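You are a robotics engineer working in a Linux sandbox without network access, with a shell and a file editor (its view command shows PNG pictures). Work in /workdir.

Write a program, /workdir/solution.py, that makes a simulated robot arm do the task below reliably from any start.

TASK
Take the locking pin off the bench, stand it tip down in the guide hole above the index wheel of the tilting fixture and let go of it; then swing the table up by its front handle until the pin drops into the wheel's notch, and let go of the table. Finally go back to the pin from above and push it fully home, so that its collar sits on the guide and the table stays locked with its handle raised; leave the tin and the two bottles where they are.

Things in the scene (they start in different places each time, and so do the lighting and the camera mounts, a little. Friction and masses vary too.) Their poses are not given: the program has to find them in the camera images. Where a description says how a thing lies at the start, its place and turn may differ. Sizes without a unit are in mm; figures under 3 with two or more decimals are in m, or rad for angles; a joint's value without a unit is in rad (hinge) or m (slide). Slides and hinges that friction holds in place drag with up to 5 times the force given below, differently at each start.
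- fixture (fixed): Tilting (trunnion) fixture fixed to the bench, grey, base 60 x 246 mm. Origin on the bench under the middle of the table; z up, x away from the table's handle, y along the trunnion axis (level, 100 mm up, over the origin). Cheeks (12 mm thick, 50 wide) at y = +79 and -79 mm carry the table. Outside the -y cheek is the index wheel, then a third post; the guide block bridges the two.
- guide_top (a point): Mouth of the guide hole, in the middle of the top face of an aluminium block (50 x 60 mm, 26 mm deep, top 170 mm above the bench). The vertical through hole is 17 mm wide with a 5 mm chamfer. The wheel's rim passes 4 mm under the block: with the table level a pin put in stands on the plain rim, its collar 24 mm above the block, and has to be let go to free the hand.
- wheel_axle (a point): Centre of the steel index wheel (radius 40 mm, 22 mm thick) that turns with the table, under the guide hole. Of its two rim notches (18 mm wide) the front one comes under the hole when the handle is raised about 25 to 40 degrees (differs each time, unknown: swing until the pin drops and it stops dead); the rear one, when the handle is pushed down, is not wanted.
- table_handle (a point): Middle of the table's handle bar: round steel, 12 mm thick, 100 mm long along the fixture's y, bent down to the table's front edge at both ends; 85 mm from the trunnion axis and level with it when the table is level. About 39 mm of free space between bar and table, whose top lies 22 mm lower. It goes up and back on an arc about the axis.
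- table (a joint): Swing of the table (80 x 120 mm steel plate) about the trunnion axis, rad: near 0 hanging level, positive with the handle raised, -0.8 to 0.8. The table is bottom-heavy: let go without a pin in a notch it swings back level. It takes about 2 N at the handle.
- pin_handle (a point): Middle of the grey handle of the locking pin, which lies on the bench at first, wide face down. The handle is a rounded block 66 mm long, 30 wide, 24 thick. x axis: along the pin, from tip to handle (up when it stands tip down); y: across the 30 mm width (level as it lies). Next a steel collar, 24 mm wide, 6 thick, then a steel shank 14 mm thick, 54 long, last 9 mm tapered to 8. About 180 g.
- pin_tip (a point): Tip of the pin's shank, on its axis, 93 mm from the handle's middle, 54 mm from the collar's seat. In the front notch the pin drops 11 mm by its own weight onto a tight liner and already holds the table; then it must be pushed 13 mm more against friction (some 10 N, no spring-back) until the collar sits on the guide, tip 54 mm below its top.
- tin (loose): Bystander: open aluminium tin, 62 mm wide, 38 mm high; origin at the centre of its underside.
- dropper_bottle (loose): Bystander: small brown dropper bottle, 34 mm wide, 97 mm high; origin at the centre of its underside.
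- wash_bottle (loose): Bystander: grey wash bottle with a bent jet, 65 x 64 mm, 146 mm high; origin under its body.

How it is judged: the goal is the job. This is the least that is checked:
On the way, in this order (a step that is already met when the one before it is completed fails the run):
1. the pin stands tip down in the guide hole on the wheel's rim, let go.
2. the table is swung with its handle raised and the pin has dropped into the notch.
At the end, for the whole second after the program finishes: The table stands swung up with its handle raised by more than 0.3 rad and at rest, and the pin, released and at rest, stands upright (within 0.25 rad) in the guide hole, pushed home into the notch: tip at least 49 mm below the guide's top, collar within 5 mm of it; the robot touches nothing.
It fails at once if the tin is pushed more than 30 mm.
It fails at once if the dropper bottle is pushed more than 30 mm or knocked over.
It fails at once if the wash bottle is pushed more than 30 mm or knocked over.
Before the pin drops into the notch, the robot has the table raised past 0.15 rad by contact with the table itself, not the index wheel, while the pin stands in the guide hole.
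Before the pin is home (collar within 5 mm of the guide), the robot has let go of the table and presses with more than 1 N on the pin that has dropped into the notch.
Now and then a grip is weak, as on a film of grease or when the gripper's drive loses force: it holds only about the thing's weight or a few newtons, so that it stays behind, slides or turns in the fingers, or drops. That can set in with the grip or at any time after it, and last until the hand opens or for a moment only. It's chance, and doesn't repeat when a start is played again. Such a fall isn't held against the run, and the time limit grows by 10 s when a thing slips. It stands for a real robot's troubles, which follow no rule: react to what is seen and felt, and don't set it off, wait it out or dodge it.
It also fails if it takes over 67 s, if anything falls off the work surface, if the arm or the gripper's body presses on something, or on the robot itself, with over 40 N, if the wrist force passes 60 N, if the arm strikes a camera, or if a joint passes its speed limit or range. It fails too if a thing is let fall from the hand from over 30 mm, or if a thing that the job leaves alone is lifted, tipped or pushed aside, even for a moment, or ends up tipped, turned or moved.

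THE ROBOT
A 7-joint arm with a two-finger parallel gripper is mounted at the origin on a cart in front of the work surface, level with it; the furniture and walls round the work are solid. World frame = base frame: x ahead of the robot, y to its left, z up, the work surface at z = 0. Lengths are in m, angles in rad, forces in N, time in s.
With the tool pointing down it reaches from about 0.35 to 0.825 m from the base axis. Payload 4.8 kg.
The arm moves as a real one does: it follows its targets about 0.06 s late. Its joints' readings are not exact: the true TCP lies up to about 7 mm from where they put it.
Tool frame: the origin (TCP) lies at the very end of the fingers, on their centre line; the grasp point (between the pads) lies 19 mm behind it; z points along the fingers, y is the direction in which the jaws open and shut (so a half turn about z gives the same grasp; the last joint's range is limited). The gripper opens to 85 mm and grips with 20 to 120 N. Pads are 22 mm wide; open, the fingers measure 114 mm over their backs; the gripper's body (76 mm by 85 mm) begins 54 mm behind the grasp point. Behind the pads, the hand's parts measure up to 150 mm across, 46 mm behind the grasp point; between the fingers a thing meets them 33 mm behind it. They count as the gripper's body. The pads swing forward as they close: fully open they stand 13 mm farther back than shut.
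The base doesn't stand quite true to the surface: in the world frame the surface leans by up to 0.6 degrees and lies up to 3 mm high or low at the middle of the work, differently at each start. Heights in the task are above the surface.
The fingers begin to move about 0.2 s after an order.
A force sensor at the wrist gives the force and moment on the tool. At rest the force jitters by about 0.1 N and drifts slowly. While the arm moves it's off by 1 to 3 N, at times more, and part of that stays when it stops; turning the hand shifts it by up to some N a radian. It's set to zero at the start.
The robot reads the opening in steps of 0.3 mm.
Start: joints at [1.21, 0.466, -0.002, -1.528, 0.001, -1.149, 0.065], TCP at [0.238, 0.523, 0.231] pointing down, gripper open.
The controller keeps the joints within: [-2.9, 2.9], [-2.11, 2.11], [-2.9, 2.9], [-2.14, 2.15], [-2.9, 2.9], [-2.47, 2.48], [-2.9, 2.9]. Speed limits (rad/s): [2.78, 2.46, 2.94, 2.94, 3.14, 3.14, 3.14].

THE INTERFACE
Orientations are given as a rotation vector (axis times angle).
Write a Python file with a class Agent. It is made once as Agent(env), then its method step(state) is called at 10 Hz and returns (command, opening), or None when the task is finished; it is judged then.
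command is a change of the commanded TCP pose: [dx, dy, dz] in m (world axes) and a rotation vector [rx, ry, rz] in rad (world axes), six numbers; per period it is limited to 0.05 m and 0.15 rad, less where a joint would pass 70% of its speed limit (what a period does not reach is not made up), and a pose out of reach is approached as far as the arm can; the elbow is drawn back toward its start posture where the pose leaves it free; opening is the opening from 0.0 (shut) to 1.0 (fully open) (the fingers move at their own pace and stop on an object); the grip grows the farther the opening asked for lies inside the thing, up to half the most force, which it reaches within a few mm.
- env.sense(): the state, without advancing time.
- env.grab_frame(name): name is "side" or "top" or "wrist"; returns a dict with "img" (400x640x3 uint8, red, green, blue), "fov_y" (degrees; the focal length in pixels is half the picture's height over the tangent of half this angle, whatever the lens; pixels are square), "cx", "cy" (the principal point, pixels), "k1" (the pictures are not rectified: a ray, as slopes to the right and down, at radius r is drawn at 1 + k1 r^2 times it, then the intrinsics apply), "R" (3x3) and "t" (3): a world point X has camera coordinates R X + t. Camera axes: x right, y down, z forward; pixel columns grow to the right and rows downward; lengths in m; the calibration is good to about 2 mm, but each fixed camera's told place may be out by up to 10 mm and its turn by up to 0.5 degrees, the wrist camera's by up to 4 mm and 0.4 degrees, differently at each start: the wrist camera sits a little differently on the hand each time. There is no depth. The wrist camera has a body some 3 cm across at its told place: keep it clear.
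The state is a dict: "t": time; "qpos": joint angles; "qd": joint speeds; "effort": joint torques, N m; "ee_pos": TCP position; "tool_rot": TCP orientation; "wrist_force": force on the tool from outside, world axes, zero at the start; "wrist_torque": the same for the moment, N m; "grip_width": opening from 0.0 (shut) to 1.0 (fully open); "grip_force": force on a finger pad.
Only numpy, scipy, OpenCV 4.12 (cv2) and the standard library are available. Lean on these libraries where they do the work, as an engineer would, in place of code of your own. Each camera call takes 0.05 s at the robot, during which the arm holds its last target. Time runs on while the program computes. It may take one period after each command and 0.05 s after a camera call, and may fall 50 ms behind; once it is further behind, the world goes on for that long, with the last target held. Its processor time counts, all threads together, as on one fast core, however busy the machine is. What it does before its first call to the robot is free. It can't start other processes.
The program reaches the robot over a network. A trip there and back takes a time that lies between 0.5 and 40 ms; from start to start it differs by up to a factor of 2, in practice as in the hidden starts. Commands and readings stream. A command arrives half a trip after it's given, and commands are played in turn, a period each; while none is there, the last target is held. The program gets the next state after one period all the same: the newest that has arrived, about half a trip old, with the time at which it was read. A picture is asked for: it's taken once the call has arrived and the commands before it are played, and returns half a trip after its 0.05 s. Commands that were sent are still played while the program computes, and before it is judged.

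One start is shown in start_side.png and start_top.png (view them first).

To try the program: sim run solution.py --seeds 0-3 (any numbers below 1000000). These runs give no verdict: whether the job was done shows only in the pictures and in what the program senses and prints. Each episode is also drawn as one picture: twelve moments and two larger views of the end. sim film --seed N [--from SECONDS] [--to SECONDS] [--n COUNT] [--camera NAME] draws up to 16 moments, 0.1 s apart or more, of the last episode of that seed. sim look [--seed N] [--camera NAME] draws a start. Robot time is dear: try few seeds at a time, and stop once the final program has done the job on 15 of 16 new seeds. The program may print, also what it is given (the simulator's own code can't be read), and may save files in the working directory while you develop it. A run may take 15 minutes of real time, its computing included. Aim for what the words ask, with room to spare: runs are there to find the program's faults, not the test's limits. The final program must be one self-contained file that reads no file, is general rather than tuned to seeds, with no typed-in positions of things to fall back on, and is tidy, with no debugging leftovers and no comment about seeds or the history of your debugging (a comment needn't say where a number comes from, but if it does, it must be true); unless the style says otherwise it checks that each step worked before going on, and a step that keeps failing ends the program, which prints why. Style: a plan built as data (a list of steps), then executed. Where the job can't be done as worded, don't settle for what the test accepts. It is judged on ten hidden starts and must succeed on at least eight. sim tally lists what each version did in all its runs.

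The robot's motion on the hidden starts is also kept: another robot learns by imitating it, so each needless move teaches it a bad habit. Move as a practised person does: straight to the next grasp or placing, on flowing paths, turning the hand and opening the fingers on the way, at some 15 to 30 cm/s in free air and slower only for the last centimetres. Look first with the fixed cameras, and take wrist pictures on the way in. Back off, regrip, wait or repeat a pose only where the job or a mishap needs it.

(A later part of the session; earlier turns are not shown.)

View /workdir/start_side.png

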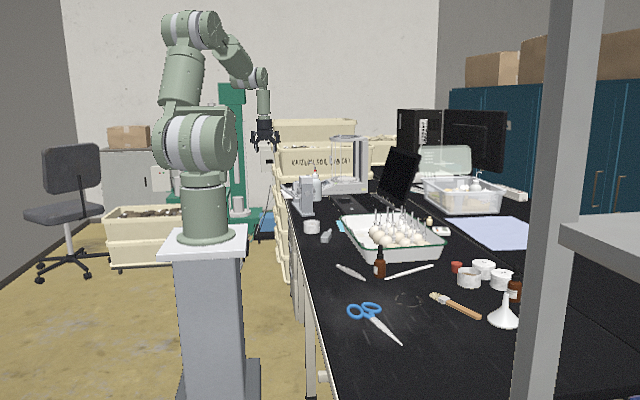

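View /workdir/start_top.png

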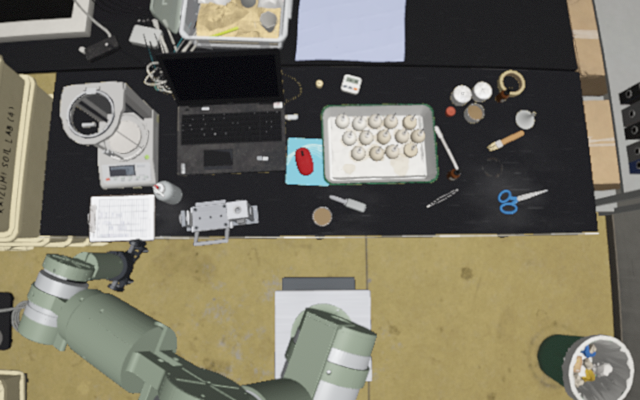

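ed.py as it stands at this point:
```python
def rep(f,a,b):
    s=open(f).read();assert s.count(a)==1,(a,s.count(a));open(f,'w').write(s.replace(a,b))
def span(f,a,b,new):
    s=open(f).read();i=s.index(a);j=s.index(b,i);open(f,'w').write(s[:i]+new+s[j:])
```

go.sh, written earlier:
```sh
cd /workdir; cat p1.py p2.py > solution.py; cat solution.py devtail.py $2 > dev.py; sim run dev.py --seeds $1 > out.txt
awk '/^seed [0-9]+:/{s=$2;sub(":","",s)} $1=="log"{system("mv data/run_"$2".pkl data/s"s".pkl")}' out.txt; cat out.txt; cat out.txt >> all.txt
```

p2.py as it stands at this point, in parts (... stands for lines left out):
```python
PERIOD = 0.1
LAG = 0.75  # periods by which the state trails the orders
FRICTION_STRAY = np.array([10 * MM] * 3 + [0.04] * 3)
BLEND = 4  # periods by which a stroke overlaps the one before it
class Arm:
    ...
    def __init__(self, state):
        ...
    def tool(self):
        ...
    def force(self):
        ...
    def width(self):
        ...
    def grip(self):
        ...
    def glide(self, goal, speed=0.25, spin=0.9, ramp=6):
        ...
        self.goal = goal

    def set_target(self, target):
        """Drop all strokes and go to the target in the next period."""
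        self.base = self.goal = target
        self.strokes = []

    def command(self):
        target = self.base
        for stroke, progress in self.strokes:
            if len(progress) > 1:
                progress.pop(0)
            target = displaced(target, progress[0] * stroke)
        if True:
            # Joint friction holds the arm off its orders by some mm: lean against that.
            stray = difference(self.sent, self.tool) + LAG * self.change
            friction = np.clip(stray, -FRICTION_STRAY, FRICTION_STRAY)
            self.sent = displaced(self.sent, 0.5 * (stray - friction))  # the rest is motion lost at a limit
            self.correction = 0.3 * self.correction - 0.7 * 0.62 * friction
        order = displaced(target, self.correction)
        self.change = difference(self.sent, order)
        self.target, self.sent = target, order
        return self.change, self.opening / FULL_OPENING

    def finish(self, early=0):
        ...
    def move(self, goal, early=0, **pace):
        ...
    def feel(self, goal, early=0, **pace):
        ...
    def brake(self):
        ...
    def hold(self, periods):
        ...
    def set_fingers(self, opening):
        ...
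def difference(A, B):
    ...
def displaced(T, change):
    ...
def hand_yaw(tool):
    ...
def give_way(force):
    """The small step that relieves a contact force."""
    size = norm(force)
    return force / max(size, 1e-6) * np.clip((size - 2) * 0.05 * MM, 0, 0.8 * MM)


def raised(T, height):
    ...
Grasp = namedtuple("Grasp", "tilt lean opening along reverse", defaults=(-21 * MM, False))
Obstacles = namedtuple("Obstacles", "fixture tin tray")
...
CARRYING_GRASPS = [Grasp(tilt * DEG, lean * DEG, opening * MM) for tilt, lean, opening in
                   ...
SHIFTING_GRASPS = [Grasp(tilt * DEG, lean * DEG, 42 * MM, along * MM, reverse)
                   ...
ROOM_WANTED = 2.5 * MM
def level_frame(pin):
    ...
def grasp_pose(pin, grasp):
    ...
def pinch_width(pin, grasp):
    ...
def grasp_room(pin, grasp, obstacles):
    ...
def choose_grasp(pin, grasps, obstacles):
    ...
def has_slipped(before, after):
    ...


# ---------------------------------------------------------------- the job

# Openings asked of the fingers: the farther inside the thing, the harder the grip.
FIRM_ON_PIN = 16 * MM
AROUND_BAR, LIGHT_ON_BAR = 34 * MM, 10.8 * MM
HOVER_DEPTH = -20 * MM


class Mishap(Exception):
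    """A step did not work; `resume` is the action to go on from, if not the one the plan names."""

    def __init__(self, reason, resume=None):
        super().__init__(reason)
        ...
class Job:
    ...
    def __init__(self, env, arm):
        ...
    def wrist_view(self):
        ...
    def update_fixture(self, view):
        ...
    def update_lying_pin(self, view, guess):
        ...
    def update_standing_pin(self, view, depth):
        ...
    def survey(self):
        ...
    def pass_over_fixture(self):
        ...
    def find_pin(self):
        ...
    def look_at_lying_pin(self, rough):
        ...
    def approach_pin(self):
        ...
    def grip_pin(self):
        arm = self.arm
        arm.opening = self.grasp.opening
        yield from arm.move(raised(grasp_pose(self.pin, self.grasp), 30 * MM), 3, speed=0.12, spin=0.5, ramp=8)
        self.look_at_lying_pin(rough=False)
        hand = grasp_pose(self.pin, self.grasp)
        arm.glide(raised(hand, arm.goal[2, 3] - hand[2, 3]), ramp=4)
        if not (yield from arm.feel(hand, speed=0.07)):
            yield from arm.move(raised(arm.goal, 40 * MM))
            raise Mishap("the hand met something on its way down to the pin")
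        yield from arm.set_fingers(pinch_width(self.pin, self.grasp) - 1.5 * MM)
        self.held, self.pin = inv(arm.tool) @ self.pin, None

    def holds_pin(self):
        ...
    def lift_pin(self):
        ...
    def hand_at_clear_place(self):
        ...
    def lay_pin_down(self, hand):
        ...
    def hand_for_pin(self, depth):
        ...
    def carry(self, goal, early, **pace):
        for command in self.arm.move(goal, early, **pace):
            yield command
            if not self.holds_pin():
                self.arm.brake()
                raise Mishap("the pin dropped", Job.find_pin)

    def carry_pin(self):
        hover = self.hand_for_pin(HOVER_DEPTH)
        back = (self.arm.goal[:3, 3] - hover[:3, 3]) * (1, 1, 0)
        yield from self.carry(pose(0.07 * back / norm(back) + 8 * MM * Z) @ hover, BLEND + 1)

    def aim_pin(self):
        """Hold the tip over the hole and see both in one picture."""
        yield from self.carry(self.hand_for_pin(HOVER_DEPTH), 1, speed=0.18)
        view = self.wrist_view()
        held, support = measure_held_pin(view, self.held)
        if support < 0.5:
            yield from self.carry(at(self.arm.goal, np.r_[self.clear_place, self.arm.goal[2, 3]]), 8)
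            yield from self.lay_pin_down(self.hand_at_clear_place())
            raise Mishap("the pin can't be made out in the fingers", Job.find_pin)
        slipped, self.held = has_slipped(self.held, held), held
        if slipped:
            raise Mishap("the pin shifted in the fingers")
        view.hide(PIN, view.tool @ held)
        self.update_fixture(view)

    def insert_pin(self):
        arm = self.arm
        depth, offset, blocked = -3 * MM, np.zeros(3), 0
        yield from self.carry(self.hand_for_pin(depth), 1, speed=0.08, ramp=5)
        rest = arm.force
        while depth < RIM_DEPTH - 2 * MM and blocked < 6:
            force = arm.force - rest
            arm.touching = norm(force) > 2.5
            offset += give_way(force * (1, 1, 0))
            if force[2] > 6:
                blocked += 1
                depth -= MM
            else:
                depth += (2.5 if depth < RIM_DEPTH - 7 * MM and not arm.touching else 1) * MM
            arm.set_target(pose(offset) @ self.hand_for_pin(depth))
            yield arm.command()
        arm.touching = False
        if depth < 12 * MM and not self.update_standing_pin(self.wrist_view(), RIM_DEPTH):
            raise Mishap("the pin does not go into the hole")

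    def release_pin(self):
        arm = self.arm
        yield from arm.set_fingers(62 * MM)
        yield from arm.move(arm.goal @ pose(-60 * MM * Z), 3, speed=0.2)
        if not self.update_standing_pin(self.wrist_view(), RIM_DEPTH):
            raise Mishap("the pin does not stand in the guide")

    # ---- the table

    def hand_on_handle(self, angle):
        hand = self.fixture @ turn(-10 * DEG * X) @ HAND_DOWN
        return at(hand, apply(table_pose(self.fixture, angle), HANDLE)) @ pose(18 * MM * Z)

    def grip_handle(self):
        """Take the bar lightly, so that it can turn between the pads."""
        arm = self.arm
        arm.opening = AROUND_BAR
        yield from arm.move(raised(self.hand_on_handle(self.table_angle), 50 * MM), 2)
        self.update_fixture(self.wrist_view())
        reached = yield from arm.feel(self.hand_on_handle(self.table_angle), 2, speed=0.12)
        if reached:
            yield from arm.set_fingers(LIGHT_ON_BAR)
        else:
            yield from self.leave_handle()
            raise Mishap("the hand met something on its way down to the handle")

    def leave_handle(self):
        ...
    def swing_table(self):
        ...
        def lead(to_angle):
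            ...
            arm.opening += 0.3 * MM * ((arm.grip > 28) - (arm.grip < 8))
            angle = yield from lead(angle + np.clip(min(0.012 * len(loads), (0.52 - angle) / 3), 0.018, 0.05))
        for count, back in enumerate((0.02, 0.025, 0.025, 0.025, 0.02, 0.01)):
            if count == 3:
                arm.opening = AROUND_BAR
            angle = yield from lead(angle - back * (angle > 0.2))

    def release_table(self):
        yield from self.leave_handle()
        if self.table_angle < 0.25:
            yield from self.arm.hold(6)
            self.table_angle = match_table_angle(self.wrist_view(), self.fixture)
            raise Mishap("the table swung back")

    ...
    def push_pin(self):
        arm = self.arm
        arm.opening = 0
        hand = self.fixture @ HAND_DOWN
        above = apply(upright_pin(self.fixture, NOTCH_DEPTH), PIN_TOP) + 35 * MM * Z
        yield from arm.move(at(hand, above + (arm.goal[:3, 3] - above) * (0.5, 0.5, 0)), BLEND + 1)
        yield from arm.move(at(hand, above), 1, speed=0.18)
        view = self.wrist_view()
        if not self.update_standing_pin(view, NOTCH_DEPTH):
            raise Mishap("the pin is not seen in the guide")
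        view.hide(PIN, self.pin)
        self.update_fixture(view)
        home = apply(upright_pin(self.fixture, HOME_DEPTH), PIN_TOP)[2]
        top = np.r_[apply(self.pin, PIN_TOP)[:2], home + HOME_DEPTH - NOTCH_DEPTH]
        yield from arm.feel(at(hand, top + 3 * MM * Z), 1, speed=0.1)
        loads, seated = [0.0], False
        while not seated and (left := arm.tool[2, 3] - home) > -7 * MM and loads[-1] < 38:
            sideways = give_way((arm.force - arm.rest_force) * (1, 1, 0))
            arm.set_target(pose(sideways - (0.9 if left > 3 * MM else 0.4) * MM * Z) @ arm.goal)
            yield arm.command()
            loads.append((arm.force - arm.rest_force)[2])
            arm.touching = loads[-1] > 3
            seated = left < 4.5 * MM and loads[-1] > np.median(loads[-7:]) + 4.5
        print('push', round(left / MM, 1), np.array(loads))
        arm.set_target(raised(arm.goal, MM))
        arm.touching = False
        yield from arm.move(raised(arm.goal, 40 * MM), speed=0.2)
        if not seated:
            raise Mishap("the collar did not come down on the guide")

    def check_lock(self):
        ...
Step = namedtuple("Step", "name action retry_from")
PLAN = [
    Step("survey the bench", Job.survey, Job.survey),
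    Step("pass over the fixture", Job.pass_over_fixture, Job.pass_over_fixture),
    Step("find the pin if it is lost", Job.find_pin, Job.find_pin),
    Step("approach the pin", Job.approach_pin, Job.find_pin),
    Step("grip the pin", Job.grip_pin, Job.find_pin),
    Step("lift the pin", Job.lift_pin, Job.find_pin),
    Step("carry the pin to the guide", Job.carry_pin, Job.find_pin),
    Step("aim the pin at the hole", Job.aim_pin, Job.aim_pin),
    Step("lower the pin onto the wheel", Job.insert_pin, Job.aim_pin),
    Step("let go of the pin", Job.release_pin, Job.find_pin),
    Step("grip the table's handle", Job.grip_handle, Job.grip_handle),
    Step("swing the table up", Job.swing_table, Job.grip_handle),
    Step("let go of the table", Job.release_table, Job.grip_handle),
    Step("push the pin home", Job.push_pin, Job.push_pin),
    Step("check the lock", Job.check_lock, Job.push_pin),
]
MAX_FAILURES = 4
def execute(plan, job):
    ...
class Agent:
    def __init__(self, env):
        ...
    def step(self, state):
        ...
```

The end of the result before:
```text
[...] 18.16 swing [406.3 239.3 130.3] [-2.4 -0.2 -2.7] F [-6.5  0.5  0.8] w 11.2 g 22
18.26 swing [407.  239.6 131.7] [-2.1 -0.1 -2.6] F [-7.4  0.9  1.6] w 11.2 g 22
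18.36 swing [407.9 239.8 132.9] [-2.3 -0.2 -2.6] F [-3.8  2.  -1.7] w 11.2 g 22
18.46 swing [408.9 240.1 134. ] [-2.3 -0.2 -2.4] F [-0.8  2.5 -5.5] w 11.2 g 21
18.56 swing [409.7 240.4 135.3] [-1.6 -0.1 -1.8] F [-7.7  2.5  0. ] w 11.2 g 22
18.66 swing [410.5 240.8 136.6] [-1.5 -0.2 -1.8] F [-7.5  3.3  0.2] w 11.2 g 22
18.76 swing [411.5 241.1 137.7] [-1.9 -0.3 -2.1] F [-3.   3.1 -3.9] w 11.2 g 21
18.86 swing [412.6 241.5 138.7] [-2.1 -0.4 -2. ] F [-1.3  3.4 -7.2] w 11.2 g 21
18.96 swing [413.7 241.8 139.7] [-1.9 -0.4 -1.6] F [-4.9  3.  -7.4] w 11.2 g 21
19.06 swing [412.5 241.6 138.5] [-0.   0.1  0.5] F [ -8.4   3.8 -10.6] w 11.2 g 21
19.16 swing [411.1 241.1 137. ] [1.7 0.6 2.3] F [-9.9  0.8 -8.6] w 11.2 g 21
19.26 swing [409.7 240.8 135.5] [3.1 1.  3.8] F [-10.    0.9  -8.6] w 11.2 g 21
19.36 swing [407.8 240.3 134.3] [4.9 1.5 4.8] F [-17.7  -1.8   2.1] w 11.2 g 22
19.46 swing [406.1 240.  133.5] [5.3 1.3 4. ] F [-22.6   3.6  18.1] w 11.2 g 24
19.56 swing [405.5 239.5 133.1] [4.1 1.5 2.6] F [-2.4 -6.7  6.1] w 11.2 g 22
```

```bash
cd /workdir; python3 - <<'E'
from ed import *
import re
span('p2.py',"        if True:","        order = ",'''        # Joint friction holds the arm some mm off its orders: lean against that.
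        stray = difference(self.sent, self.tool) + LAG * self.change
        friction = np.clip(stray, -FRICTION_STRAY, FRICTION_STRAY)
        self.sent = displaced(self.sent, 0.5 * (stray - friction))  # the rest is motion lost at a limit
        self.correction = 0.3 * self.correction - 0.43 * friction
''')
span('p2.py',"    def insert_pin","    def release_pin",'''    def insert_pin(self):
        """Lower the pin to the wheel's rim, letting the hole steer it."""
        arm = self.arm
        yield from self.carry(self.hand_for_pin(-3 * MM), 2, speed=0.08, ramp=5)
        rest, on_rim = arm.force, self.hand_for_pin(RIM_DEPTH)[2, 3]
        for _ in range(30):
            force, left = arm.force - rest, arm.tool[2, 3] - on_rim
            if left < 3.5 * MM or left < 10 * MM and force[2] > 5:
                return
            advance = 2.5 * MM if left > 9 * MM and norm(force) < 3 else MM
            arm.nudge(give_way(force * (1, 1, 0)) + (MM if force[2] > 6 else -advance) * Z)
            yield arm.command()
        if not self.update_standing_pin(self.wrist_view(), RIM_DEPTH):
            raise Mishap("the pin does not go into the hole")

''')
rep('p2.py',"    def command",'''    def nudge(self, shift):
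        """Shift the whole remaining motion within the next period."""
        self.base, self.goal = pose(shift) @ self.base, pose(shift) @ self.goal

    def command''')
rep('p2.py',"0, 0.8 * MM)","0, 1.5 * MM)")
span('p2.py',"    def hand_on_handle","    def release_table",'''    def hand_on_handle(self):
        hand = self.fixture @ turn(-10 * DEG * X) @ HAND_DOWN
        return at(hand, apply(table_pose(self.fixture, self.table_angle), HANDLE)) @ pose(18 * MM * Z)

    def grip_handle(self):
        """Take the bar lightly, so that it can turn between the pads."""
        arm = self.arm
        arm.opening = AROUND_BAR
        yield from arm.move(raised(self.hand_on_handle(), 50 * MM), 3, ramp=8)
        self.update_fixture(self.wrist_view())
        if not (yield from arm.feel(self.hand_on_handle(), 1, speed=0.12)):
            yield from arm.move(raised(arm.goal, 30 * MM), 2)
            raise Mishap("the hand met something on its way down to the handle")
        arm.opening = LIGHT_ON_BAR
        for _ in range(5):  # start upward while the fingers close, so that the joints reverse unloaded
            arm.nudge(2 * MM * Z)
            yield arm.command()

    def swing_table(self):
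        """Lead the handle up its arc until it stops dead."""
        arm = self.arm
        radius = -HANDLE[0]
        level = arm.tool[2, 3] - radius * np.sin(self.table_angle)
        loads = []
        while arm.width > LIGHT_ON_BAR - 2 * MM:
            angle = np.arcsin(min((arm.tool[2, 3] - level) / radius, 1))
            advance = np.clip((0.42 - angle) / 3 * radius, 1.5 * MM, min(2 + 0.4 * len(loads), 4) * MM)
            along = table_pose(self.fixture, angle + advance / radius)[:3, 2]
            force = arm.force - arm.rest_force
            loads.append(-force @ along)
            if angle > 1.1 or loads[-1] > 22 or angle > 0.38 and loads[-1] > np.median(loads[-9:]) + 5:
                break
            arm.opening += 0.4 * MM * ((arm.grip > 35) - (arm.grip < 8))
            arm.nudge(advance * along + give_way(force + loads[-1] * along))
            yield arm.command()
        print('swing', round(angle, 2), np.array(loads))

''')
rep('p2.py',"        yield from self.leave_handle()\n",'''        """Open gradually, so that the outer finger lets the table down onto the pin; see that it stays up."""
        arm = self.arm
        for arm.opening in np.linspace(LIGHT_ON_BAR, AROUND_BAR + 4 * MM, 6)[1:]:
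            yield arm.command()
        yield from arm.move(arm.goal @ pose(-50 * MM * Z), 2, speed=0.2)
        view = self.wrist_view()
        self.table_angle = match_table_angle(view, self.fixture)
        self.update_fixture(view)
''')
rep('p2.py',"arm.set_target(pose(sideways - (0.9 if left > 3 * MM else 0.4) * MM * Z) @ arm.goal)","arm.nudge(sideways - (1 if left > 3 * MM else 0.4) * MM * Z)")
rep('p2.py',"arm.set_target(raised(arm.goal, MM))","arm.nudge(MM * Z)")
span('p2.py',"    def carry_pin","    def aim_pin",'''    def carry_pin(self):
        """Turn the pin upright on an arc that keeps the wrist from folding in toward the base."""
        hover = self.hand_for_pin(HOVER_DEPTH)
        way = difference(self.arm.goal, hover)
        passing = at(HAND_DOWN, self.arm.goal[:3, 3] + way[:3] * (0.4, 0.4, 0.5))
        passing[0, 3] = max(passing[0, 3], EASY_REACH)
        yield from self.carry(passing, 7, spin=1.1, ramp=8)
        yield from self.carry(pose(-0.07 * way[:3] * (1, 1, 0) / norm(way[:2]) + 8 * MM * Z) @ hover, 7,
                              spin=1.0, ramp=8)

''')
rep('p2.py',"self.hand_for_pin(HOVER_DEPTH), 1, speed=0.18)","self.hand_for_pin(HOVER_DEPTH), 1, speed=0.18, ramp=8)")
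rep('p2.py',"HOVER_DEPTH = -20 * MM","HOVER_DEPTH = -20 * MM\nEASY_REACH = 0.43  # nearer to the base than this, a hand pointing down brings the elbow to its limit")
s=open('p2.py').read();s=re.sub(r".*\.touching = .*\n","",s);open('p2.py','w').write(s)
E
grep -n touching p2.py; bash go.sh 2-7 | grep -v 'drawn'
```

```text
seed 2: ran (26.46 s, 0.33 s of it while the program computed)
  peaks (forces smoothed over 0.04 s; joint_speed as a share of its limit): {'wrist_N': 29.82, 'joint_speed': 0.5}
  printed:
    log 1
      2.4 fixture [446.9 254.5  -1.9] [100.   -1.5   0. ] [0.02, 0.893]
      4.5 lying_pin [ 406.1 -232.9    4.3] [-52.5 -85.1   0. ] [0.928]
      grasp [ 30.   0.  50. -21.   0.] room 40.3 d=82
      5.7 lying_pin [ 406.  -232.5    3.9] [-52.5 -85.1   0. ] [0.957]
      7.7 held_pin [-16.8   0.2 -11.9] [-88.5  -0.5 -46.6] [1.0]
      10.6 held_pin [-17.1   0.6 -11.5] [-89.2  -0.1 -45.2] [0.93]
      10.6 fixture [447.4 253.9  -1.5] [100.   -1.8   0. ] [0.02, 0.664]
      13.4 standing_pin [434.4 153.9 230.9] [-14.3   3.8  98.9] [0.624]
      14.9 fixture [447.6 253.6  -3.1] [100.   -1.9   0. ] [0.063, 0.852]
    swing 0.68 [ 1.6  2.2  3.6  3.7  3.4  2.8  3.   3.5  4.6  3.8  3.4  4.   4.8  3.3  4.   2.8  3.6  4.6  4.   4.2  4.   4.2  5.   5.6  7.  10.3]
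      19.8 fixture [447.8 253.8  -2.8] [100.   -1.9   0. ] [0.452, 0.863]
      21.1 standing_pin [453.7 150.8 220.2] [11.7 -0.1 99.3] [0.803]
      21.1 fixture [446.7 255.6  -1.6] [100.   -1.6   0. ] [0.464, 0.94]
    push -1.4 [ 0.  -0.3  0.1  0.4  0.2 -0.   0.2  0.1  9.6  9.9  9.7  9.3  9.6 10.2  9.8 10.3 10.9 10.9 11.  11.3 11.4 11.4 11.5 14.4 19.8]
      25.1 standing_pin [451.2 148.7 206. ] [11.5 -7.3 99.1] [0.857]
      25.1 fixture [446.3 255.9  -1.7] [100.   -1.3   0. ] [0.455, 0.952]
    done: the pin is home and the table is locked at 0.45 rad
    maxF {'lift the pin': 25, "grip the table's handle": 16, 'swing the table up': 27, 'let go of the table': 15, 'push the pin home': 22}
seed 3: ran (26.47 s, 0.34 s of it while the program computed)
  peaks (forces smoothed over 0.04 s; joint_speed as a share of its limit): {'wrist_N': 25.94, 'joint_speed': 0.49}
  printed:
    log 0
      2.3 fixture [447.4 307.1  -4.9] [98.8 15.6  0. ] [0.045, 0.973]
      4.5 lying_pin [ 399.3 -171.     3.9] [-31.  -95.1   0. ] [0.914]
      grasp [ 30.   0.  50. -21.   0.] room 38.0 d=91
      5.6 lying_pin [ 399.5 -171.1    4.2] [-31.  -95.1   0. ] [0.948]
      7.7 held_pin [-16.6   0.2 -12. ] [-88.3   0.2 -46.9] [1.0]
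      10.5 held_pin [-16.4   0.3 -12.5] [-87.9   0.3 -47.6] [0.974]
      10.5 fixture [448.2 306.8  -3. ] [98.9 15.1  0. ] [0.045, 0.924]
      13.4 standing_pin [458.3 202.5 228.8] [-7.1 -3.2 99.7] [0.858]
      14.8 fixture [449.1 305.6  -5.1] [98.8 15.3  0. ] [0.054, 0.834]
    swing 0.78 [ 1.4  1.7  2.2  2.8  2.5  2.4  2.   3.5  2.7  2.5  3.2  3.7  3.6  3.2  3.4  3.6  3.3  3.8  3.4  3.5  2.9  2.7  3.6  4.4  3.3  4.4  4.1  4.7  3.9  4.6  5.4 16.5]
      20.3 fixture [448.8 305.9  -5. ] [98.8 15.3  0. ] [0.546, 0.867]
      21.4 standing_pin [472.3 205.3 216.6] [11.7  1.8 99.3] [0.857]
      21.4 fixture [447.2 307.4  -4.5] [98.8 15.4  0. ] [0.549, 0.969]
    push -0.2 [ 0.   2.5  0.1  0.8  0.5  0.2  0.2  0.1  9.8  9.4  9.8  9.8  9.8  9.7  9.8 10.5 10.6 10.8 11.  10.8 11.  15.4]
      25.1 standing_pin [470.4 204.5 203.5] [13.6 -2.  99. ] [0.877]
      25.1 fixture [447.  307.4  -4.6] [98.8 15.5  0. ] [0.545, 0.94]
    done: the pin is home and the table is locked at 0.54 rad
    maxF {'lift the pin': 11, "grip the table's handle": 16, 'swing the table up': 21, 'let go of the table': 27, 'push the pin home': 17}
seed 4: ran (26.9 s, 0.36 s of it while the program computed)
  peaks (forces smoothed over 0.04 s; joint_speed as a share of its limit): {'wrist_N': 21.71, 'joint_speed': 0.55}
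  printed:
    log 3
      2.4 fixture [451.2 236.9  -0.4] [100.   -1.1   0. ] [0.03, 0.866]
      4.6 lying_pin [ 404.3 -256.8    7.9] [-11.4 -99.3   0. ] [0.944]
      grasp [ 30.   0.  50. -21.   0.] room 32.7 d=94
      5.7 lying_pin [ 403.9 -256.6   10. ] [-11.5 -99.3   0. ] [0.924]
      7.8 held_pin [-16.6   0.3 -10.9] [-88.4   0.  -46.8] [0.974]
      10.6 held_pin [-16.6   0.5 -10.9] [-88.5   0.5 -46.5] [0.974]
      10.6 fixture [451.3 237.1   1.6] [100.   -1.3   0. ] [0.03, 0.773]
      13.9 standing_pin [444.7 132.3 235. ] [-6.8 -2.3 99.7] [0.741]
      15.3 fixture [452.2 235.5  -0.9] [100.   -1.8   0. ] [0.008, 0.859]
    swing 0.7 [ 2.   3.   1.8  3.2  3.4  4.1  4.   4.8  4.5  4.   3.   3.8  3.7  3.9  3.3  4.4  3.3  3.2  4.3  4.8  4.3  4.6  4.4  4.9  5.8  6.   8.6 12.9]
      20.5 fixture [451.9 235.6  -0.6] [100.  -2.   0.] [0.478, 0.815]
      21.8 standing_pin [457.8 130.3 220.1] [11.9 -3.6 99.2] [0.813]
      21.8 fixture [450.5 237.4  -0.4] [100.  -1.   0.] [0.473, 0.947]
    push -0.2 [ 0.  -0.2  0.6  0.6  0.6  0.4  0.3  0.5  9.9  9.7  9.5  9.6  9.7  9.8  9.5 10.8 10.4 10.7 10.6 10.6 13.2 18.8]
      25.5 standing_pin [454.9 129.5 208.1] [10.2 -9.1 99.1] [0.886]
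      25.5 fixture [449.8 237.7   1.1] [100.   -0.3   0. ] [0.442, 0.793]
    done: the pin is home and the table is locked at 0.44 rad
    maxF {'lift the pin': 20, "grip the table's handle": 12, 'swing the table up': 22, 'let go of the table': 17, 'push the pin home': 21}
seed 5: ran (27.89 s, 0.37 s of it while the program computed)
  peaks (forces smoothed over 0.04 s; joint_speed as a share of its limit): {'wrist_N': 36.14, 'joint_speed': 0.52}
  printed:
    log 2
      2.3 fixture [479.9 303.6  -1.7] [99.9  5.3  0. ] [0.011, 0.893]
      5.0 lying_pin [ 389.9 -315.2    1. ] [-68.1 -73.3   0. ] [0.85]
      grasp [ 30.   0.  50. -21.   0.] room 65.3 d=98
      6.1 lying_pin [ 389.4 -315.2    2.1] [-68.2 -73.2   0. ] [0.883]
      8.2 held_pin [-16.8   0.4 -11.2] [-88.7  -0.2 -46.1] [0.957]
      11.2 held_pin [-16.5   0.4 -11.8] [-88.5  -0.  -46.6] [0.948]
      11.2 fixture [480.8 302.1  -1.6] [99.9  5.2  0. ] [0.011, 0.871]
      14.1 standing_pin [479.7 201.  230.3] [-8.3  2.2 99.6] [0.816]
      15.5 fixture [481.1 302.   -2.5] [99.9  4.8  0. ] [-0.008, 0.874]
    swing 0.78 [ 1.1  1.4  2.1  2.5  3.6  1.1  4.1  1.9  5.3  4.   4.4  3.7  3.7  3.7  3.6  3.9  3.5  4.6  4.4  4.   3.9  3.6  3.7  3.4  4.2  4.9  4.8  4.7  5.1  4.1  4.4  5.4  6.  27. ]
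      21.2 fixture [480.9 302.4  -2.4] [99.9  5.   0. ] [0.561, 0.847]
      22.3 standing_pin [494.5 202.2 217.8] [12.6  4.  99.1] [0.892]
      22.3 fixture [479.7 303.9  -1. ] [99.9  5.5  0. ] [0.563, 0.919]
    push -1.9 [ 0.  -0.4 -0.2  0.6  0.6  0.1 -0.2 -0.2  4.4 10.3 10.4 10.8 10.8 11.1 11.1 11.6 11.4 11.9 12.6 12.8 12.4 12.6 12.8 13.  13.4 13.7 17.8]
      26.5 standing_pin [493.  201.3 207.3] [14.2  0.4 99. ] [0.824]
      26.5 fixture [479.7 303.9  -0.8] [99.8  5.5  0. ] [0.561, 0.94]
    done: the pin is home and the table is locked at 0.56 rad
    maxF {'lift the pin': 19, "grip the table's handle": 12, 'swing the table up': 24, 'let go of the table': 38, 'push the pin home': 19}
seed 6: ran (26.77 s, 0.34 s of it while the program computed)
  peaks (forces smoothed over 0.04 s; joint_speed as a share of its limit): {'wrist_N': 24.98, 'joint_speed': 0.5}
  printed:
    log 4
      2.4 fixture [454.  266.1  -1. ] [99.7  7.9  0. ] [0.04, 0.778]
      4.7 lying_pin [ 432.8 -250.8    8.5] [-29.6 -95.5   0. ] [0.931]
      grasp [ 30.   0.  50. -21.   0.] room 8.4 d=60
      5.8 lying_pin [ 432.8 -250.9    9. ] [-29.6 -95.5   0. ] [0.969]
      7.9 held_pin [-16.8   0.3 -11.5] [-88.1  -0.  -47.3] [0.991]
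      10.7 held_pin [-16.5   0.2 -12. ] [-87.6  -0.1 -48.3] [0.966]
      10.7 fixture [454.7 266.3   1.3] [99.6  8.9  0. ] [0.04, 0.655]
      14.1 standing_pin [454.3 161.6 233.3] [-12.2  -2.8  99.2] [0.624]
      15.5 fixture [456.1 264.7  -1.2] [99.7  8.2  0. ] [0.108, 0.832]
    swing 0.62 [ 2.3  2.7  3.   4.   2.3  3.4  3.9  3.6  3.5  2.4  3.4  2.1  2.3  3.7  4.3  4.4  3.4  3.5  4.1  5.2  6.2 10.1]
      20.0 fixture [455.8 264.8  -1.5] [99.7  7.9  0. ] [0.4, 0.811]
      21.3 standing_pin [473.6 160.9 218.2] [14.4 -1.8 98.9] [0.833]
      21.3 fixture [454.2 266.8   0.4] [99.6  9.1  0. ] [0.408, 0.93]
    push -1.5 [ 0.  -0.5 -0.   0.1  0.  -0.1 -0.3  0.1  9.5  9.6  9.6  9.3  9.2  9.6 10.5 10.6 10.4 10.7 11.  10.9 11.3 11.4 11.4 11.6 12.5 22.3]
      25.4 standing_pin [470.6 160.9 208.1] [13.  -6.2 99. ] [0.827]
      25.4 fixture [454.1 266.8   0.3] [99.6  9.2  0. ] [0.4, 0.934]
    done: the pin is home and the table is locked at 0.40 rad
    maxF {'lift the pin': 16, "grip the table's handle": 10, 'swing the table up': 21, 'let go of the table': 15, 'push the pin home': 25}
seed 7: ran (26.88 s, 0.36 s of it while the program computed)
  peaks (forces smoothed over 0.04 s; joint_speed as a share of its limit): {'wrist_N': 17.85, 'joint_speed': 0.57}
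  printed:
    log 5
      2.3 fixture [478.  309.5   0.3] [99.9  3.5  0. ] [0.001, 0.843]
      4.6 lying_pin [ 419.5 -207.7    5. ] [ 12.4 -99.2   0. ] [0.93]
      grasp [ 30.   0.  50. -21.   0.] room 13.1 d=82
      5.7 lying_pin [ 419.4 -207.4    5.8] [ 12.3 -99.2   0. ] [0.941]
      7.8 held_pin [-16.6   0.4 -11.1] [-88.9   0.2 -45.8] [0.966]
      10.6 held_pin [-16.3   0.4 -11.9] [-88.7   0.3 -46.1] [0.93]
      10.6 fixture [478.2 308.7   1.3] [99.9  3.3  0. ] [0.001, 0.83]
      13.5 standing_pin [477.5 204.8 233.6] [-5.2 -1.2 99.9] [0.759]
      14.9 fixture [479.3 308.6   0.1] [99.9  3.3  0. ] [-0.013, 0.841]
    swing 0.78 [ 0.8  1.1  1.9  3.1  2.9  5.1  4.1  3.8  3.8  2.9  3.8  3.7  3.8  4.2  3.3  4.3  4.6  3.3  3.7  4.   3.5  2.5  3.3  4.5  4.8  4.2  4.3  5.2  5.   4.3  6.2  6.4 10.3]
      20.5 fixture [479.3 308.5  -0.2] [99.9  3.2  0. ] [0.507, 0.87]
      21.6 standing_pin [490.4 204.6 220.7] [11.7 -1.4 99.3] [0.829]
      21.6 fixture [477.8 309.6   0.7] [99.9  3.5  0. ] [0.511, 0.917]
    push -1.0 [ 0.  -0.1  0.3  0.3  0.2  0.2  0.3  0.2  3.7  8.8  9.   9.1  9.1  9.2  9.2  9.7  9.7  9.7 10.3 10.3 10.8 10.8 10.8 15.6]
      25.5 standing_pin [488.1 202.7 208.1] [12.5 -7.3 98.9] [0.761]
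      25.5 fixture [477.7 309.6   0.6] [99.9  3.6  0. ] [0.507, 0.931]
    done: the pin is home and the table is locked at 0.51 rad
    maxF {'lift the pin': 10, "grip the table's handle": 12, 'swing the table up': 18, 'let go of the table': 13, 'push the pin home': 17}
6 run
```

```bash
cd /workdir; cp $(ls -t pics/film_*_6.png | head -1) m2.png; python3 - <<'E'
from ed import *
rep('p2.py',"self.grasp) - 1.5 * MM","self.grasp) - 1.1 * MM")
rep('p2.py',"(0.42 - angle) / 3 * radius, 1.5 * MM","(0.47 - angle) / 3 * radius, 1.2 * MM")
rep('p2.py',"""angle > 0.38 and loads[-1] > np.median(loads[-9:]) + 5:
""","""angle > 0.4 and loads[-1] > np.median(loads[-12:]) + 4:
                arm.nudge(-1.5 * MM * along)
""")
E
cat > fault.py <<'E'
_F=FAULTS
def _fault(s,st,r):
    step,after,n,w=_F[s.id];name=s.commands.gi_frame.f_locals['step'].name
    if not hasattr(s,'k') and name.startswith(step):s.k=0;print('FAULT',_F[s.id])
    if hasattr(s,'k'):
        s.k+=1
        if r[1]*85>w+3 and s.k>after:s.k=9999
        if after<s.k<=after+n:return r[0],w/85
    return r
E
sed "s/FAULTS/[('lift',0,99,29.95),('carry',5,2,29.93),('swing',6,4,13),('aim',0,99,29.9)]/" fault.py > f.py; bash go.sh 8-11 f.py | grep -v 'drawn\|swing 0\|push -'
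```

View /workdir/m2.png

```text
seed 8: ran (43.54 s, 0.74 s of it while the program computed)
  peaks (forces smoothed over 0.04 s; joint_speed as a share of its limit): {'wrist_N': 24.17, 'joint_speed': 0.52}
  printed:
    log 1
      2.2 fixture [460.2 345.6  -4.4] [97.3 22.9  0. ] [0.023, 0.951]
      4.9 lying_pin [ 385.4 -268.9    6.7] [-46.3 -88.6   0. ] [0.922]
      grasp [ 30.   0.  50. -21.   0.] room 61.1 d=106
      6.0 lying_pin [ 385.3 -268.3    6.6] [-46.4 -88.6   0. ] [0.947]
      8.1 held_pin [-16.9   0.3 -11.8] [-88.3  -0.5 -47. ] [0.982]
    FAULT ('carry', 5, 2, 29.93)
    9.1 s, carry the pin to the guide: the pin dropped
      9.9 lying_pin [ 368.6 -124.7    8.6] [-86.2 -50.6   0. ] [0.581]
      9.9 lying_pin [ 369.8 -124.7   10.7] [-85.5 -51.9   0. ] [0.804]
      11.9 lying_pin [ 370.1 -122.1    6. ] [-87.  -49.3   0. ] [0.93]
      11.9 lying_pin [ 368.9 -121.4   11.7] [-87.7 -48.    0. ] [0.518]
      grasp [  0.   0.  42. -15.   0.] room 28.2 d=109
      13.3 lying_pin [ 368.1 -123.8    8.9] [-86.9 -49.4   0. ] [0.936]
      13.3 lying_pin [ 368.5 -123.3   10.5] [-87.  -49.3   0. ] [0.566]
    19.6 s, lift the pin: the pin lay badly and has been moved to a clear place
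      20.1 lying_pin [ 395.9 -281.2    7.9] [-26.9 -96.3   0. ] [0.946]
      20.1 lying_pin [ 395.7 -280.7    8. ] [-27.4 -96.2   0. ] [0.673]
      21.5 lying_pin [ 398.1 -279.4    6.3] [-27.  -96.3   0. ] [0.919]
      21.5 lying_pin [ 397.4 -279.6   11.6] [-27.5 -96.2   0. ] [0.561]
      grasp [ 30.   0.  50. -21.   0.] room 42.2 d=98
      22.6 lying_pin [ 398.  -279.7    6.9] [-27.  -96.3   0. ] [0.975]
      22.6 lying_pin [ 398.  -279.5    6.9] [-27.  -96.3   0. ] [0.718]
      24.7 held_pin [-16.7   0.3 -11.7] [-88.3  -0.3 -47. ] [0.982]
      27.7 held_pin [-16.6   0.1 -12.1] [-88.2  -0.5 -47.1] [0.92]
      27.7 fixture [460.4 346.1  -2.6] [97.4 22.8  0. ] [0.023, 0.878]
      30.6 standing_pin [478.7 244.5 229.5] [-6.6 -1.7 99.8] [0.851]
      32.0 fixture [460.6 345.   -4.4] [97.5 22.3  0. ] [0.003, 0.827]
      37.0 fixture [461.1 345.1  -4.2] [97.5 22.2  0. ] [0.416, 0.829]
      38.3 standing_pin [491.3 250.5 214.2] [10.8  8.7 99. ] [0.87]
      38.3 fixture [459.7 346.7  -3.5] [97.3 22.9  0. ] [0.42, 0.947]
      42.2 standing_pin [490.2 249.2 203.5] [12.7  5.1 99.1] [0.833]
      42.2 fixture [459.5 346.8  -3.7] [97.3 22.9  0. ] [0.405, 0.94]
    done: the pin is home and the table is locked at 0.41 rad
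    maxF {'lift the pin': 17, "grip the table's handle": 15, 'swing the table up': 19, 'let go of the table': 12, 'push the pin home': 24}
seed 9: ran (25.17 s, 0.35 s of it while the program computed)
  peaks (forces smoothed over 0.04 s; joint_speed as a share of its limit): {'wrist_N': 21.89, 'joint_speed': 0.43}
  printed:
    log 2
      2.4 fixture [449.6 276.7  -4.6] [97.4 22.7  0. ] [0.043, 0.874]
      4.1 lying_pin [433.1 -78.7   4.7] [-51.3 -85.8   0. ] [0.921]
      grasp [ 30.   0.  50. -21.   0.] room 11.5 d=54
      5.2 lying_pin [433.2 -78.6   5.8] [-51.2 -85.9   0. ] [0.964]
      7.3 held_pin [-16.8   0.5 -12.7] [-88.1   0.2 -47.3] [0.973]
      10.1 held_pin [-16.5   0.6 -13.4] [-88.1   0.4 -47.3] [0.973]
      10.1 fixture [449.8 275.4  -3.6] [97.4 22.8  0. ] [0.043, 0.781]
      13.0 standing_pin [463.6 170.5 229.1] [-12.4  -5.9  99. ] [0.723]
      14.4 fixture [450.3 275.3  -6.1] [97.5 22.1  0. ] [0.078, 0.852]
    FAULT ('swing', 6, 4, 13)
      18.5 fixture [450.8 275.7  -5.8] [97.5 22.   0. ] [0.447, 0.865]
      19.8 standing_pin [482.6 176.  214.6] [13.6  1.2 99.1] [0.795]
      19.8 fixture [448.8 277.9  -3.9] [97.3 23.   0. ] [0.453, 0.912]
      23.8 standing_pin [480.2 175.7 203.7] [14.4 -3.6 98.9] [0.853]
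      23.8 fixture [448.5 278.   -4. ] [97.3 23.   0. ] [0.441, 0.924]
    done: the pin is home and the table is locked at 0.44 rad
    maxF {'lift the pin': 10, "grip the table's handle": 11, 'swing the table up': 22, 'push the pin home': 20}
seed 10: ran (34.23 s, 0.57 s of it while the program computed)
  peaks (forces smoothed over 0.04 s; joint_speed as a share of its limit): {'wrist_N': 24.99, 'joint_speed': 0.51}
  printed:
    log 0
      2.3 fixture [450.9 274.7  -0.7] [100.    1.1   0. ] [0.042, 0.942]
      4.5 lying_pin [ 394.8 -220.3    8.9] [-30.4 -95.3   0. ] [0.944]
      grasp [ 30.   0.  50. -21.   0.] room 43.3 d=97
      5.6 lying_pin [ 395.  -220.3    8.7] [-30.5 -95.2   0. ] [0.97]
    FAULT ('lift', 0, 99, 29.95)
      7.7 held_pin [ 14.8  -0.7 -38.2] [ 35.7   2.1 -93.4] [0.49]
    10.8 s, lift the pin: the pin slipped in the fingers
      11.3 lying_pin [ 395.5 -220.3    8.4] [-31.  -95.1   0. ] [0.925]
      11.3 lying_pin [ 395.6 -220.6   12. ] [-30.5 -95.2   0. ] [0.642]
      12.2 lying_pin [ 395.5 -220.1    8. ] [-31.1 -95.1   0. ] [0.923]
      12.2 lying_pin [ 395.8 -220.7   12.2] [-30.4 -95.3   0. ] [0.68]
      grasp [ 30.   0.  50. -21.   0.] room 43.4 d=97
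      13.2 lying_pin [ 395.5 -220.4    8.7] [-31.1 -95.    0. ] [0.942]
      13.2 lying_pin [ 395.8 -220.1    8.2] [-30.8 -95.1   0. ] [0.721]
      15.3 held_pin [-17.6   0.1 -12.6] [-88.1   0.3 -47.4] [0.991]
      18.2 held_pin [-17.2   0.3 -13.6] [-87.9   0.6 -47.6] [0.866]
      18.2 fixture [451.4 273.   -0.1] [100.    0.9   0. ] [0.042, 0.883]
      21.0 standing_pin [442.3 173.2 233.5] [-12.9   4.1  99.1] [0.764]
      22.5 fixture [451.9 272.9  -1.7] [100.    0.3   0. ] [0.067, 0.851]
      27.7 fixture [451.7 273.1  -2. ] [100.    0.2   0. ] [0.487, 0.849]
      29.0 standing_pin [461.1 173.5 218.4] [13.6  5.1 98.9] [0.908]
      29.0 fixture [450.  275.1  -0.2] [100.    1.3   0. ] [0.49, 0.919]
      32.8 standing_pin [459.9 172.  208.4] [15.8 -0.2 98.7] [0.851]
      32.8 fixture [449.8 275.2   0.6] [100.    1.6   0. ] [0.479, 0.906]
    done: the pin is home and the table is locked at 0.48 rad
    maxF {'lift the pin': 21, "grip the table's handle": 14, 'swing the table up': 24, 'let go of the table': 12, 'push the pin home': 19}
seed 11: ran (26.87 s, 0.35 s of it while the program computed)
  peaks (forces smoothed over 0.04 s; joint_speed as a share of its limit): {'wrist_N': 24.48, 'joint_speed': 0.56}
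  printed:
    log 3
      2.0 fixture [418.1 323.2  -4. ] [99.9 -4.   0. ] [0.057, 0.604]
      4.5 lying_pin [ 400.1 -240.     4.4] [ -5.4 -99.9   0. ] [0.921]
      grasp [ 30.   0.  50. -21.   0.] room 34.4 d=99
      5.6 lying_pin [ 399.2 -238.8    5.2] [ -5.5 -99.8   0. ] [0.936]
      7.7 held_pin [-16.8   0.3 -12.1] [-87.9  -0.9 -47.7] [0.991]
    FAULT ('aim', 0, 99, 29.9)
      10.6 held_pin [-16.8   0.4 -12.1] [-88.2  -0.7 -47.1] [0.922]
      10.6 fixture [417.4 325.8  -4.8] [99.9 -3.9  0. ] [0.057, 0.925]
      13.5 standing_pin [405.5 218.5 228.3] [-10.1  -5.6  99.3] [0.786]
      14.9 fixture [418.1 323.7  -7.8] [99.9 -3.6  0. ] [0.088, 0.791]
      20.7 fixture [418.3 324.1  -5.6] [99.9 -3.7  0. ] [0.537, 0.802]
      21.8 standing_pin [421.9 220.1 215.5] [11.1 -1.6 99.4] [0.776]
      21.8 fixture [417.7 324.6  -7.2] [99.9 -4.2  0. ] [0.566, 0.904]
    push 0.6 [ 0.   0.2  0.2  0.5  0.3  0.3  0.3  5.1 10.7 10.8 11.1 11.4 12.2 12.2 12.5 12.8 12.5 13.2 14.4 15.6 21.6]
      25.5 standing_pin [419.1 219.  203.3] [10.6 -5.1 99.3] [0.942]
      25.5 fixture [416.9 325.   -8.3] [99.9 -3.8  0. ] [0.532, 0.838]
    done: the pin is home and the table is locked at 0.53 rad
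    maxF {'lift the pin': 24, "grip the table's handle": 12, 'swing the table up': 20, 'let go of the table': 18, 'push the pin home': 24}
4 run
```

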